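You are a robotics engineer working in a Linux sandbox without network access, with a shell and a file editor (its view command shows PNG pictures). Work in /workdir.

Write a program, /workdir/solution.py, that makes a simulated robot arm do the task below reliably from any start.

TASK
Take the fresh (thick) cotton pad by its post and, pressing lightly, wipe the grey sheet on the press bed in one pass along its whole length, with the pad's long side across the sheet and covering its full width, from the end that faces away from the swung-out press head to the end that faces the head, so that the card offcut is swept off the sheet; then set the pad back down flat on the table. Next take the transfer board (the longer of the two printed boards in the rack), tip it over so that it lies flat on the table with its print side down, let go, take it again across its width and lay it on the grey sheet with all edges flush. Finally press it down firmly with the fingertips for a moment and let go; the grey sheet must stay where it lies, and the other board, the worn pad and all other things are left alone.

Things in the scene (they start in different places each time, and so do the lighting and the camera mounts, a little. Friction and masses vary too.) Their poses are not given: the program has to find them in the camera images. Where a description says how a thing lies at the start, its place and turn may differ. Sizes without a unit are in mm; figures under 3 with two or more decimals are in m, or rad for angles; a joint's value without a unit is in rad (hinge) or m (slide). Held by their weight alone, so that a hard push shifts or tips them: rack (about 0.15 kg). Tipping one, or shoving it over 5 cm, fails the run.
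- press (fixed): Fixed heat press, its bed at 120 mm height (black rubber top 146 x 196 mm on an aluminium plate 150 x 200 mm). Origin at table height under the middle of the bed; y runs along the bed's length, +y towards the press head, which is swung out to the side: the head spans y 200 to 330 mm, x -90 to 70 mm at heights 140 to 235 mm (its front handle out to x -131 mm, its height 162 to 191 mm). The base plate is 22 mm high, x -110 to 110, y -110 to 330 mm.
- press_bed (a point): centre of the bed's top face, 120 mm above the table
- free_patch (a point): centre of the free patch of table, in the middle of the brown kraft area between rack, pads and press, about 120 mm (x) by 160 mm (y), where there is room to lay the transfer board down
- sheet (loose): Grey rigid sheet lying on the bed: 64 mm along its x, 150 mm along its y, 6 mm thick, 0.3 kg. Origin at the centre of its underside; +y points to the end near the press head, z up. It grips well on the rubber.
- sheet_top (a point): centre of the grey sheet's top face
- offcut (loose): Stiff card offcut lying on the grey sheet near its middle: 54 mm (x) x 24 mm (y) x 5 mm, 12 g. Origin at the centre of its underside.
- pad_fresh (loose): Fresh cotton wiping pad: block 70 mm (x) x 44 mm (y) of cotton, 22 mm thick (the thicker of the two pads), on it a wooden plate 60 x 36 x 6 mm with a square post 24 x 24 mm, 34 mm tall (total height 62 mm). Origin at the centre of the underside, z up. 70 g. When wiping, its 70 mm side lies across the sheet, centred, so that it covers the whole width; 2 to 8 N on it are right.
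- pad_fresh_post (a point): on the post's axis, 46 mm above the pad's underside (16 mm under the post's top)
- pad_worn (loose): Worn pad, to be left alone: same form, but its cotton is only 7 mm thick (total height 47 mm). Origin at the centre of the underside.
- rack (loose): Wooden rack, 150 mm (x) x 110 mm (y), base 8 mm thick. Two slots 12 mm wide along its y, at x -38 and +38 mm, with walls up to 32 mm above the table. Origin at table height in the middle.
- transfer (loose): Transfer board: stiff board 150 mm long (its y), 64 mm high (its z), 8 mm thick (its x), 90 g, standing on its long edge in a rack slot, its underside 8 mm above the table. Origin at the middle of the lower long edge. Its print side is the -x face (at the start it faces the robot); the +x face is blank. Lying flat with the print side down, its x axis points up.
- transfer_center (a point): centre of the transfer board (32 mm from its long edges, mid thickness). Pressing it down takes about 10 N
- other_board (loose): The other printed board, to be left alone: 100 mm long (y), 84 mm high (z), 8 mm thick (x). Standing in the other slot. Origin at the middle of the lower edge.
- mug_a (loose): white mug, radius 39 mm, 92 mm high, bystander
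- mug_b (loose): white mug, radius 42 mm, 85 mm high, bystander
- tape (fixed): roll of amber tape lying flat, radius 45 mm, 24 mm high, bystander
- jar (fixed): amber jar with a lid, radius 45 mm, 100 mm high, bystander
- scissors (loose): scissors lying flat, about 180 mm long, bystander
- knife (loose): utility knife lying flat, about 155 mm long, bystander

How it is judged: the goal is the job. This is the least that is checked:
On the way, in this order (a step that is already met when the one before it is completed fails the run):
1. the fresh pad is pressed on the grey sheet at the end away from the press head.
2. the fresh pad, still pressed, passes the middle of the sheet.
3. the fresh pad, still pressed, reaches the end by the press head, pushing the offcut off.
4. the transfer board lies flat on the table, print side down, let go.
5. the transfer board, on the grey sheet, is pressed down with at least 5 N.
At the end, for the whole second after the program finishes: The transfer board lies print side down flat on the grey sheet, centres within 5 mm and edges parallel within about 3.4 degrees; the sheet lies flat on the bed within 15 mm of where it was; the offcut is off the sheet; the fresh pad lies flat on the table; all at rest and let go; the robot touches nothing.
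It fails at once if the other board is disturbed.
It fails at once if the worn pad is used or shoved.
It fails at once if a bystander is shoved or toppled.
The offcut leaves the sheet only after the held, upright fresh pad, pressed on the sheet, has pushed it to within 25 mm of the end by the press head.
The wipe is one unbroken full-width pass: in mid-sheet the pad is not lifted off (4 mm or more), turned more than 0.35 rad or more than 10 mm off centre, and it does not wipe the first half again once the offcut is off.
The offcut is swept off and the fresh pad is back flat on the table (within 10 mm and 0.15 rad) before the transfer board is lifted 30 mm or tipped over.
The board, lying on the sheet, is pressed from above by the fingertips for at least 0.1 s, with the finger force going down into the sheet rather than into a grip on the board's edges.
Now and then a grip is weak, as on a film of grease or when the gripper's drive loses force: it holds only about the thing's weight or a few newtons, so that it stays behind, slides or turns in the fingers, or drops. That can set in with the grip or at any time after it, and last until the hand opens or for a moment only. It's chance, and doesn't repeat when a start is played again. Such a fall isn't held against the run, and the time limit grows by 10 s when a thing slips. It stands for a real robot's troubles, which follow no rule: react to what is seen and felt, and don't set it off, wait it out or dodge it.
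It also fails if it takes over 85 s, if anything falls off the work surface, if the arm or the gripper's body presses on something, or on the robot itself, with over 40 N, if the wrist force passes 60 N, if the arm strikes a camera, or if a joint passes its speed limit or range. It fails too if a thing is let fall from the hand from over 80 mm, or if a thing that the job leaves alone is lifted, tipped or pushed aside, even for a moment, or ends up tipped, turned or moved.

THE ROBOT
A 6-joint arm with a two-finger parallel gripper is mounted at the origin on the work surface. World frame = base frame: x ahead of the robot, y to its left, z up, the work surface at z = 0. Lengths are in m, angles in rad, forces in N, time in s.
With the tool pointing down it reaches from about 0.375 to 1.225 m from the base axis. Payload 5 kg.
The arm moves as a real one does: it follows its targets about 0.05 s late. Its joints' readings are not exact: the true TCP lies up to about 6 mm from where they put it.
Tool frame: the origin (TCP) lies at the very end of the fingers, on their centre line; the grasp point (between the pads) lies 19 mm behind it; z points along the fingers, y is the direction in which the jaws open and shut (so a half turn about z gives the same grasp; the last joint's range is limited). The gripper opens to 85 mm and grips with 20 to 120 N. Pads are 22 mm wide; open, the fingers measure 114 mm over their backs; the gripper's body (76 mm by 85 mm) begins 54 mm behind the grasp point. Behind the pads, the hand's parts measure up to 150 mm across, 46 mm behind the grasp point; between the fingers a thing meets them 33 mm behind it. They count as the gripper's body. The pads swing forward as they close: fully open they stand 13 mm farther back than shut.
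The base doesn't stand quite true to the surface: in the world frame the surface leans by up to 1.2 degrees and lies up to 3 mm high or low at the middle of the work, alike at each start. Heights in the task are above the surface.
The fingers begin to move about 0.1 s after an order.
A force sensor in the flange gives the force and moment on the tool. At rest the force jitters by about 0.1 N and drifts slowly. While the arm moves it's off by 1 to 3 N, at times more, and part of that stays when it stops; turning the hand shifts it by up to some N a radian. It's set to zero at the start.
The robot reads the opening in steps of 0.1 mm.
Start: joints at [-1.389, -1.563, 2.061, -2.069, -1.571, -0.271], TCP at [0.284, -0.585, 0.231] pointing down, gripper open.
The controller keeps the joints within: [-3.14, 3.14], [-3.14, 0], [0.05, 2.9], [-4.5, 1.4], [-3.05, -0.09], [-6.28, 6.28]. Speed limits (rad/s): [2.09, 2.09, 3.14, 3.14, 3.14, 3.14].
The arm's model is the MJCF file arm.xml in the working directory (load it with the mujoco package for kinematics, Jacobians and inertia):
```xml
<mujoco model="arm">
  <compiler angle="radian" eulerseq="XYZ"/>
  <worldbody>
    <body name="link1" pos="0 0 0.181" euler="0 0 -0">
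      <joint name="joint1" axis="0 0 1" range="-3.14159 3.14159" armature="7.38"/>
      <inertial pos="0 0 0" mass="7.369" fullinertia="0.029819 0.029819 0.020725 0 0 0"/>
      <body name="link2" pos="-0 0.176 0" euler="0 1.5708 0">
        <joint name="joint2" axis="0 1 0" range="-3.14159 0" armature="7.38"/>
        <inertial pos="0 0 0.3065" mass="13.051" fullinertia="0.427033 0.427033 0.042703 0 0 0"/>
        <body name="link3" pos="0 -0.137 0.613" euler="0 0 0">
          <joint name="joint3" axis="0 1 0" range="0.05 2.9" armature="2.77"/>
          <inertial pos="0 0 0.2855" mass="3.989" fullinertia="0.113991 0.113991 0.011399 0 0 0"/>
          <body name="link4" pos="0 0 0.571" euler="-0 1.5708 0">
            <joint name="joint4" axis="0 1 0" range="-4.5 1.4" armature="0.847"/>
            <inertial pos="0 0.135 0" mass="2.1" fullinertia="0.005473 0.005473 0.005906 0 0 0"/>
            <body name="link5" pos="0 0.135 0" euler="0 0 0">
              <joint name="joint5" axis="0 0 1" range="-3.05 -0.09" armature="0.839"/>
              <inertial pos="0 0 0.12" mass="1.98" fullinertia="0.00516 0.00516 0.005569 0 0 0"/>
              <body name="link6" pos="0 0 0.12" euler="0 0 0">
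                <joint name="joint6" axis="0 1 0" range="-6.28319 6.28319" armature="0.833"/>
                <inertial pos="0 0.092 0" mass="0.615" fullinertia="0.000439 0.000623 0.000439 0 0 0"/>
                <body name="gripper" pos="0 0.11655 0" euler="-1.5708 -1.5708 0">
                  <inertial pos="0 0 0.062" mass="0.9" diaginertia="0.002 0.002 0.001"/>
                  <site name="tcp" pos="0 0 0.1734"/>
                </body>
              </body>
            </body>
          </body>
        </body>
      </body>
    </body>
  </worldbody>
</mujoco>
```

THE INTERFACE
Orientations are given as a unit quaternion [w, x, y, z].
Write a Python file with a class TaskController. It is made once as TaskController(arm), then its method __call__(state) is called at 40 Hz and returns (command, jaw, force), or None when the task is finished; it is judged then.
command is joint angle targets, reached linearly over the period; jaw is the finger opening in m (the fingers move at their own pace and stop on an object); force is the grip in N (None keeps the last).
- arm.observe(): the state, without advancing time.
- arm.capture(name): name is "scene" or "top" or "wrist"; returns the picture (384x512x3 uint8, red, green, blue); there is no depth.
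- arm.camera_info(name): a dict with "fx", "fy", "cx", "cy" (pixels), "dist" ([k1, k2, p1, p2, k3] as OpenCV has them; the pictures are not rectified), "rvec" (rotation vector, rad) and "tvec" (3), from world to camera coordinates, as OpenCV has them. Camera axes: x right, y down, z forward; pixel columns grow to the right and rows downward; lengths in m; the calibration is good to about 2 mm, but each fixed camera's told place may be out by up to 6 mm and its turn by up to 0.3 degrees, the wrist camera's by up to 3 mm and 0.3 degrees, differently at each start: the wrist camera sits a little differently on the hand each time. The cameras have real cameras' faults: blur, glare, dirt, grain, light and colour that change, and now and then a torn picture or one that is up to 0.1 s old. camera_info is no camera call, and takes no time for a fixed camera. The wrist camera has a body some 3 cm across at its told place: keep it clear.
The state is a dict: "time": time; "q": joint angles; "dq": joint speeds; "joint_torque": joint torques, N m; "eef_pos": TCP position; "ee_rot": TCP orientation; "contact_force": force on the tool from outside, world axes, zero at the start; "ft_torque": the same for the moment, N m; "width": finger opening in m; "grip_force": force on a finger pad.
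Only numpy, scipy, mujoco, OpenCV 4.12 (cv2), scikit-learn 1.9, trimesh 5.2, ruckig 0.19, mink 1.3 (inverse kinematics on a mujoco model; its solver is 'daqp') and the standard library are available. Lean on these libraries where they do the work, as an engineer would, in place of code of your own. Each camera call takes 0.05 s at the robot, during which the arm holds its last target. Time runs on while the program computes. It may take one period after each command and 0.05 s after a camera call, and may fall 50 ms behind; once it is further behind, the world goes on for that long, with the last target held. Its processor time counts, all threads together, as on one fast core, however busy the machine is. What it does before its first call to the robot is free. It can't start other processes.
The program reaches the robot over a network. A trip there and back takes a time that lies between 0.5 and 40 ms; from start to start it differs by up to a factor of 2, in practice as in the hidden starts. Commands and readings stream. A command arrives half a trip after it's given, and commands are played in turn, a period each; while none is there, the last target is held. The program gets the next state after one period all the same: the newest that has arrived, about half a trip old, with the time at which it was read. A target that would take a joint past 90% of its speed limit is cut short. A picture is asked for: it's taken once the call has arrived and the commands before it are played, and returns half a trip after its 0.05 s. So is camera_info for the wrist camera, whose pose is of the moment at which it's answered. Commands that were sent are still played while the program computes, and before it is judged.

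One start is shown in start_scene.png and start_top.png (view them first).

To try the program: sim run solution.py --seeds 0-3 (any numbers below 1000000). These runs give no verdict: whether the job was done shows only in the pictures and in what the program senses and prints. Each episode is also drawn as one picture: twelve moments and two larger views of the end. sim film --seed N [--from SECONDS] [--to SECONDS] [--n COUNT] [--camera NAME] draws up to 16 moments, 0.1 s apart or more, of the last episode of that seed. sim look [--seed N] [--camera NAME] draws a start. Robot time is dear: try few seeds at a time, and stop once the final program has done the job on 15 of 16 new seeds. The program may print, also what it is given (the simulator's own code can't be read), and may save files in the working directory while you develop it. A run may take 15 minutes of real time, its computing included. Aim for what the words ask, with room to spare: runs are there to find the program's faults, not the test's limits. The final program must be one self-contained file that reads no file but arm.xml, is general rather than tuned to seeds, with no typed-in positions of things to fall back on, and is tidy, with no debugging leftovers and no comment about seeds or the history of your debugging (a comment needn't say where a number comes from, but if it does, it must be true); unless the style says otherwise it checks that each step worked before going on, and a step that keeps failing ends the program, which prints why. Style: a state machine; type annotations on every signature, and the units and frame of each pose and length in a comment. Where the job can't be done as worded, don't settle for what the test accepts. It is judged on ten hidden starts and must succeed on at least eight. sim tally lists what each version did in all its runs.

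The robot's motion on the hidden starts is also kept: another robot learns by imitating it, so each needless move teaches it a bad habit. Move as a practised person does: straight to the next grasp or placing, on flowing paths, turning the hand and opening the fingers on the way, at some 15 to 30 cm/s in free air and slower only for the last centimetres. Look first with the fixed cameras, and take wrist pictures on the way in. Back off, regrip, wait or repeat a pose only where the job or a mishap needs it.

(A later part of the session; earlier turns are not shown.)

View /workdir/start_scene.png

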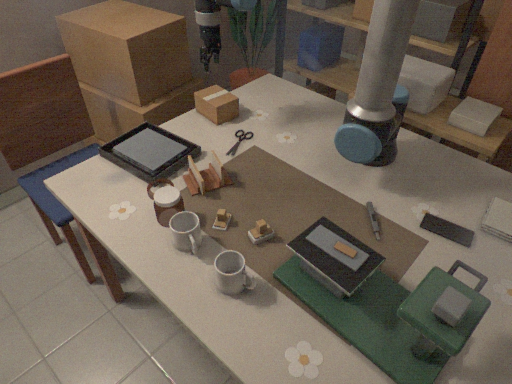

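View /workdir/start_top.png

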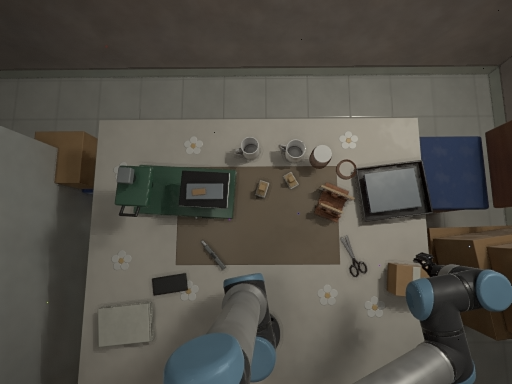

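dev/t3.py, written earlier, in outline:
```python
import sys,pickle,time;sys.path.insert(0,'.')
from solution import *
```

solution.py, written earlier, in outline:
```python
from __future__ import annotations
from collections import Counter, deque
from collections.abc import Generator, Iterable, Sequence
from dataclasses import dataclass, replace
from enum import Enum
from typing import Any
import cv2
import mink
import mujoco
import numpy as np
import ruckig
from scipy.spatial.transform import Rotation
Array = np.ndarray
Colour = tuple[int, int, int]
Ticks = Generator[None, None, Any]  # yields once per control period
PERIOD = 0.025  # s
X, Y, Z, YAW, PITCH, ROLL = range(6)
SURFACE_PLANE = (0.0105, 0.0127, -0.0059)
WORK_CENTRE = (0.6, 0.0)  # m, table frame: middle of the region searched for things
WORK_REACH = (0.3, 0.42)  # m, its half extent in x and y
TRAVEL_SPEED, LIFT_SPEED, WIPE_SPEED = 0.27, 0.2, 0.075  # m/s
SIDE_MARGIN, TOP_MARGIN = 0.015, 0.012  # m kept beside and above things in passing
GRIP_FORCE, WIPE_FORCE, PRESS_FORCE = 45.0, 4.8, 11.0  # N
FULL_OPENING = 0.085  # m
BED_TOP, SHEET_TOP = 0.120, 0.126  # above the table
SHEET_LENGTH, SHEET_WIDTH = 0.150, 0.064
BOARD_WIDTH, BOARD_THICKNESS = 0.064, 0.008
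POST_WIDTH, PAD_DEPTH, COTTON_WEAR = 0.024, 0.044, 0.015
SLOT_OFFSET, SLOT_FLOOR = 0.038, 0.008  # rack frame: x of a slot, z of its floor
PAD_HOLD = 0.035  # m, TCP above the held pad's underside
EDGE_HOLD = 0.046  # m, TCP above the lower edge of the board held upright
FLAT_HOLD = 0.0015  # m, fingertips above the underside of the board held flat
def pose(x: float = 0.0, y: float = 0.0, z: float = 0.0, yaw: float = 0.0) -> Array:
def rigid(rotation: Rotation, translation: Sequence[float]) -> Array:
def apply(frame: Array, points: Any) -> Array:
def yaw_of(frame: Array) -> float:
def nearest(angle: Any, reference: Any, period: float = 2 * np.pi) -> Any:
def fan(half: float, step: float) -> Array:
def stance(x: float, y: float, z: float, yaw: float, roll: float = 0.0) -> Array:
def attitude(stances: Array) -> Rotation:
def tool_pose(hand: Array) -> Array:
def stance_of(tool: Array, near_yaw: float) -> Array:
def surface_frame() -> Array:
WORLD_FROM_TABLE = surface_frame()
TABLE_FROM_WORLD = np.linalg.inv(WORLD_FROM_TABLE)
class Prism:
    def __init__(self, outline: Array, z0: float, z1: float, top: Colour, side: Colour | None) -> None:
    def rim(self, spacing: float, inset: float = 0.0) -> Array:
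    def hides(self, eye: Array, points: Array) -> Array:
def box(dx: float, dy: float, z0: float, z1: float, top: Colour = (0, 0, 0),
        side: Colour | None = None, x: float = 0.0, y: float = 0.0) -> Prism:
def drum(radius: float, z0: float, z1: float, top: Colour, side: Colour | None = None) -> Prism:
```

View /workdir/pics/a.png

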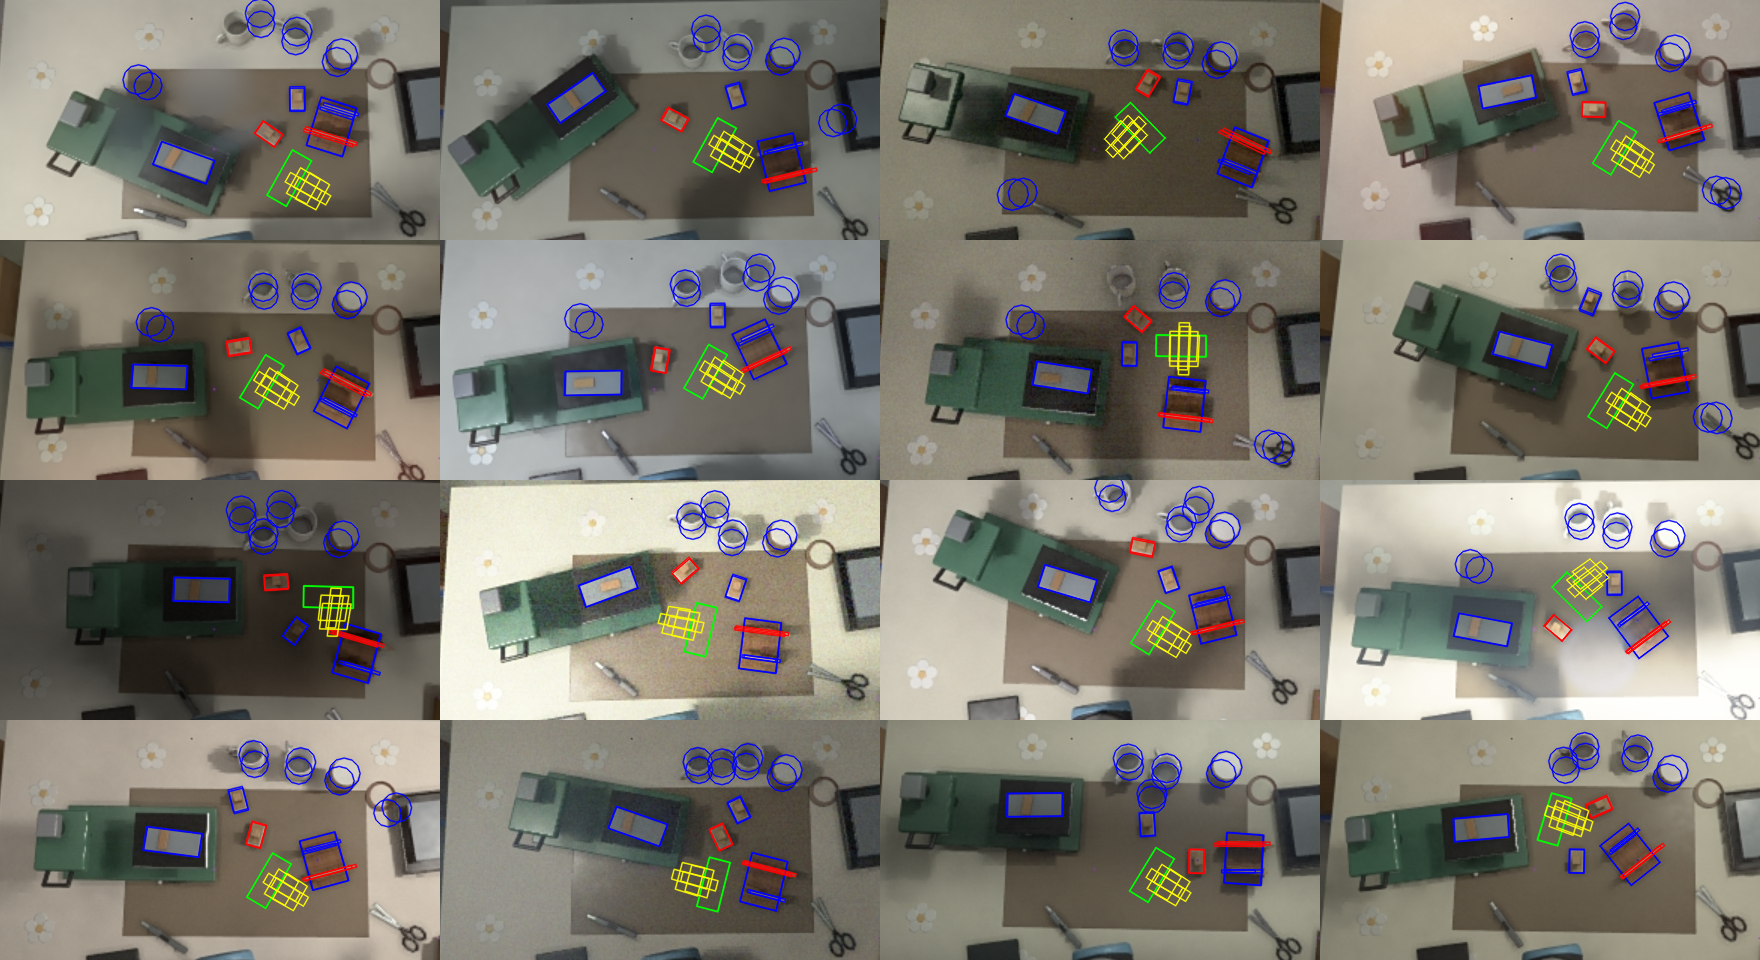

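```bash
cd /workdir; cat > dev/t4.py <<'E'
import sys,pickle,time;sys.path.insert(0,'.');sys.path.insert(0,'dev')
from solution import *
from t3 import draw
def tube(r,t,z0,z1,top,side):
    a=np.arange(13)*np.pi/6;u=np.c_[np.cos(a),np.sin(a)]
    return [Prism(np.array([(r-t)*u[k],r*u[k],r*u[k+1],(r-t)*u[k+1]]),z0,z1,top,side) for k in range(12)]
M2=Model([drum(38,0,6,(105,102,98))]+tube(41,5,6,89,WHITE,(205,202,195)),CLOTH,.07)
out=[]
for k in range(16):
    d=pickle.load(open(f'data/cap{k}.pkl','rb'))
    V=[View(d[n][0],d[n+'_info'],extrinsics(d[n+'_info'])) for n in('top','scene')]
    th=survey(V);rack=th['rack'][1]
    sc=[[search(FULL_RACK,vv,rack@pose(yaw=a),.015,fan(4,2),c)[0].score for a in(0,np.pi)] for vv,c in((V,.003),(V,.005),(V[:1],.004),(V[1:],.004))]
    t=time.process_time()
    C=search(M2,V,pose(.75,0),(.2,.35),[0],.005,8)
    C=[search(M2,V,c.pose,.02,[0],.004)[0] for c in C];C.sort(key=lambda c:-c.score)
    C=[c for c in C if not any(covers(t_,c.pose[:3,3],.03) for n,t_ in th.items() if n[:3]!='mug')]
    print(k,np.round(np.diff(sc).ravel(),2),[round(c.score,2) for c in C],round(time.process_time()-t,2))
    im=cv2.resize(V[0].image,None,fx=1.5,fy=1.5)
    for c in C[:2]:draw(im,V[0],MUG.parts[:1],c.pose,(255,0,0),1.5)
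    out.append(im[180:330,230:570])
cv2.imwrite('pics/a.png',np.vstack([np.hstack(out[i:i+4]) for i in range(0,16,4)])[...,::-1])
log,pics=pickle.load(open('data/explore.pkl','rb'));P={t:(im,i,s) for t,n,im,i,s in pics if n=='wrist'}
def view(t):
    im,i,s=P[t];tool=TABLE_FROM_WORLD@rigid(Rotation.from_quat(s['ee_rot'],scalar_first=True),s['eef_pos'])
    return View(im,i,extrinsics(i)).without(gripper_parts(s['width']),tool),tool
W=[]
def show(v,L):
    im=(v.image*(.6+.4*v.valid[...,None])+(1-v.valid[...,None])*[0,0,60]).clip(0,255).astype('u1')
    for m,f in L: draw(im,v,m.parts[m.sharp:],f.pose,(255,0,0));print(round(f.score,2),(f.pose[:3,3]*1e3).round(1),Rotation.from_matrix(f.pose[:3,:3]).as_euler('ZYX',degrees=True).round(1))
    W.append(im)
def M(*a,**k):
    t=time.process_time();r=measure(*a,**k);print(f'{time.process_time()-t:.3f}',end=' ');return r
v,t=view('pad');show(v,[(PAD,M(PAD,v,pose(.575,-.05,z,1.5),.02,9,rise=.01)) for z in(0,-.015)]+[(PAD,M(PAD,v,pose(.66,.005,z,.3),.02,9,rise=.01)) for z in(0,-.015)])
S=pose(.61,.19,.12,.28)
for n in('sheet','wiped'):
    v,t=view(n);f=M(PAD,v,t@np.linalg.inv(tool_pose(stance(0,0,.037,0))),.012,0,.005,.01);print((np.linalg.inv(t)@f.pose)[:3,3]);v=v.without(PAD.parts,f.pose);s=M(SHEET,v,S,.02,3);show(v,[(PAD,f),(SHEET,s)]);print(offcut_rear(v,s.pose))
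v,t=view('rack');R=pose(.547,-.3,0,.31);show(v,[(m,M(m,v,R@pose(x,0,.008),.022,6)) for m,x in((UPRIGHT_BOARD,-.038),(UPRIGHT_BOARD,.038),(OTHER_BOARD,-.038),(OTHER_BOARD,.038))])
v,t=view('flat');show(v,[(FLAT_BOARD,M(FLAT_BOARD,v,pose(.43,-.045,0,1.57),.025,6,tilt=.03))])
v,t=view('over');f=M(FLAT_BOARD,v,t@np.linalg.inv(tool_pose(stance(0,0,-.005,np.pi/2))),.012,0,.005,.01);print((np.linalg.inv(t)@f.pose)[:3,3]);v=v.without(FLAT_BOARD.parts,f.pose);show(v,[(FLAT_BOARD,f),(SHEET,M(SHEET,v,S,.02,3))])
cv2.imwrite('pics/b.png',np.vstack([np.hstack(W[i:i+3]) for i in (0,3)])[...,::-1])
E
OMP_NUM_THREADS=1 python dev/t4.py
```

View /workdir/pics/a.png

View /workdir/pics/b.png

```text
0 [-0.14 -0.12 -0.09 -0.15] [0.47, 0.45, 0.23, 0.22, 0.21, 0.19] 0.05
1 [0.06 0.01 0.06 0.04] [0.5, 0.38, 0.22, 0.22, 0.18] 0.05
2 [0.11 0.07 0.06 0.11] [0.49, 0.37, 0.22, 0.16] 0.05
3 [-0.17 -0.1  -0.02 -0.21] [0.54, 0.46, 0.28, 0.23] 0.05
4 [0.1  0.07 0.09 0.07] [0.54, 0.41, 0.23, 0.15] 0.05
5 [-0.21 -0.24 -0.1  -0.32] [0.52, 0.47, 0.22, 0.19, 0.19, 0.19, 0.18] 0.05
6 [-0.1  -0.1  -0.06 -0.14] [0.34, 0.32, 0.23, 0.19, 0.16] 0.04
7 [-0.19 -0.14 -0.04 -0.18] [0.61, 0.5, 0.21] 0.05
8 [-0.04 -0.01  0.02 -0.05] [0.64, 0.54, 0.29, 0.21] 0.04
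9 [0.18 0.11 0.07 0.17] [0.5, 0.4, 0.26, 0.25, 0.2] 0.04
10 [-0.12 -0.11 -0.05 -0.19] [0.53, 0.5, 0.18] 0.04
11 [-0.13 -0.1  -0.08 -0.14] [0.53, 0.49, 0.22, 0.2, 0.17, 0.16, 0.11] 0.05
12 [-0.18 -0.16 -0.08 -0.29] [0.61, 0.6, 0.23, 0.22, 0.22] 0.04
13 [0.19 0.16 0.08 0.29] [0.53, 0.46, 0.18, 0.14] 0.04
14 [0.09 0.11 0.04 0.15] [0.57, 0.52, 0.24, 0.22] 0.05
15 [-0.15 -0.17 -0.07 -0.31] [0.72, 0.62, 0.26, 0.23, 0.2] 0.05
0.022 0.018 0.017 0.017 0.73 [579.3 -38.3  15.4] [88.6 -0.1  0. ]
0.71 [579.3 -38.2  15.3] [88.6 -0.1  0. ]
0.62 [653.9  17.3   7.6] [17.7  0.1  0.1]
0.61 [653.9  17.2   7.5] [17.8  0.1  0.1]
0.010 [0.00341349 0.00019632 0.03077874]
0.015 0.96 [626.1 131.7 164.8] [14.   0.7 -0.6]
0.98 [610.4 195.  125.5] [15.   0.1 -0. ]
-0.04
0.009 [3.20716980e-03 5.15323520e-05 3.12704274e-02]
0.015 0.96 [592.7 262.4 137.8] [14.9  0.8 -0.6]
1.0 [610.  196.2 120.3] [14.9  0.  -0. ]
None
0.019 0.019 0.015 0.017 0.69 [ 509.8 -305.    14.8] [17.7 -0.   0. ]
0.98 [ 598.7 -304.5   13.4] [17.9 -0.   0. ]
0.79 [ 501.3 -283.9   11.1] [17.6 -0.  -0. ]
0.98 [ 585.1 -280.8    3.9] [17.9  0.  -0. ]
0.020 1.0 [432.2 -53.3   1.6] [90.4  0.2 -0.3]
0.011 [ 8.66358759e-05 -6.44615208e-05 -7.12575555e-03]
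0.014 1.0 [615.7 165.4 162.2] [15.2  0.8 -0.3]
1.0 [607.5 197.2 121.9] [14.9  0.  -0. ]
```

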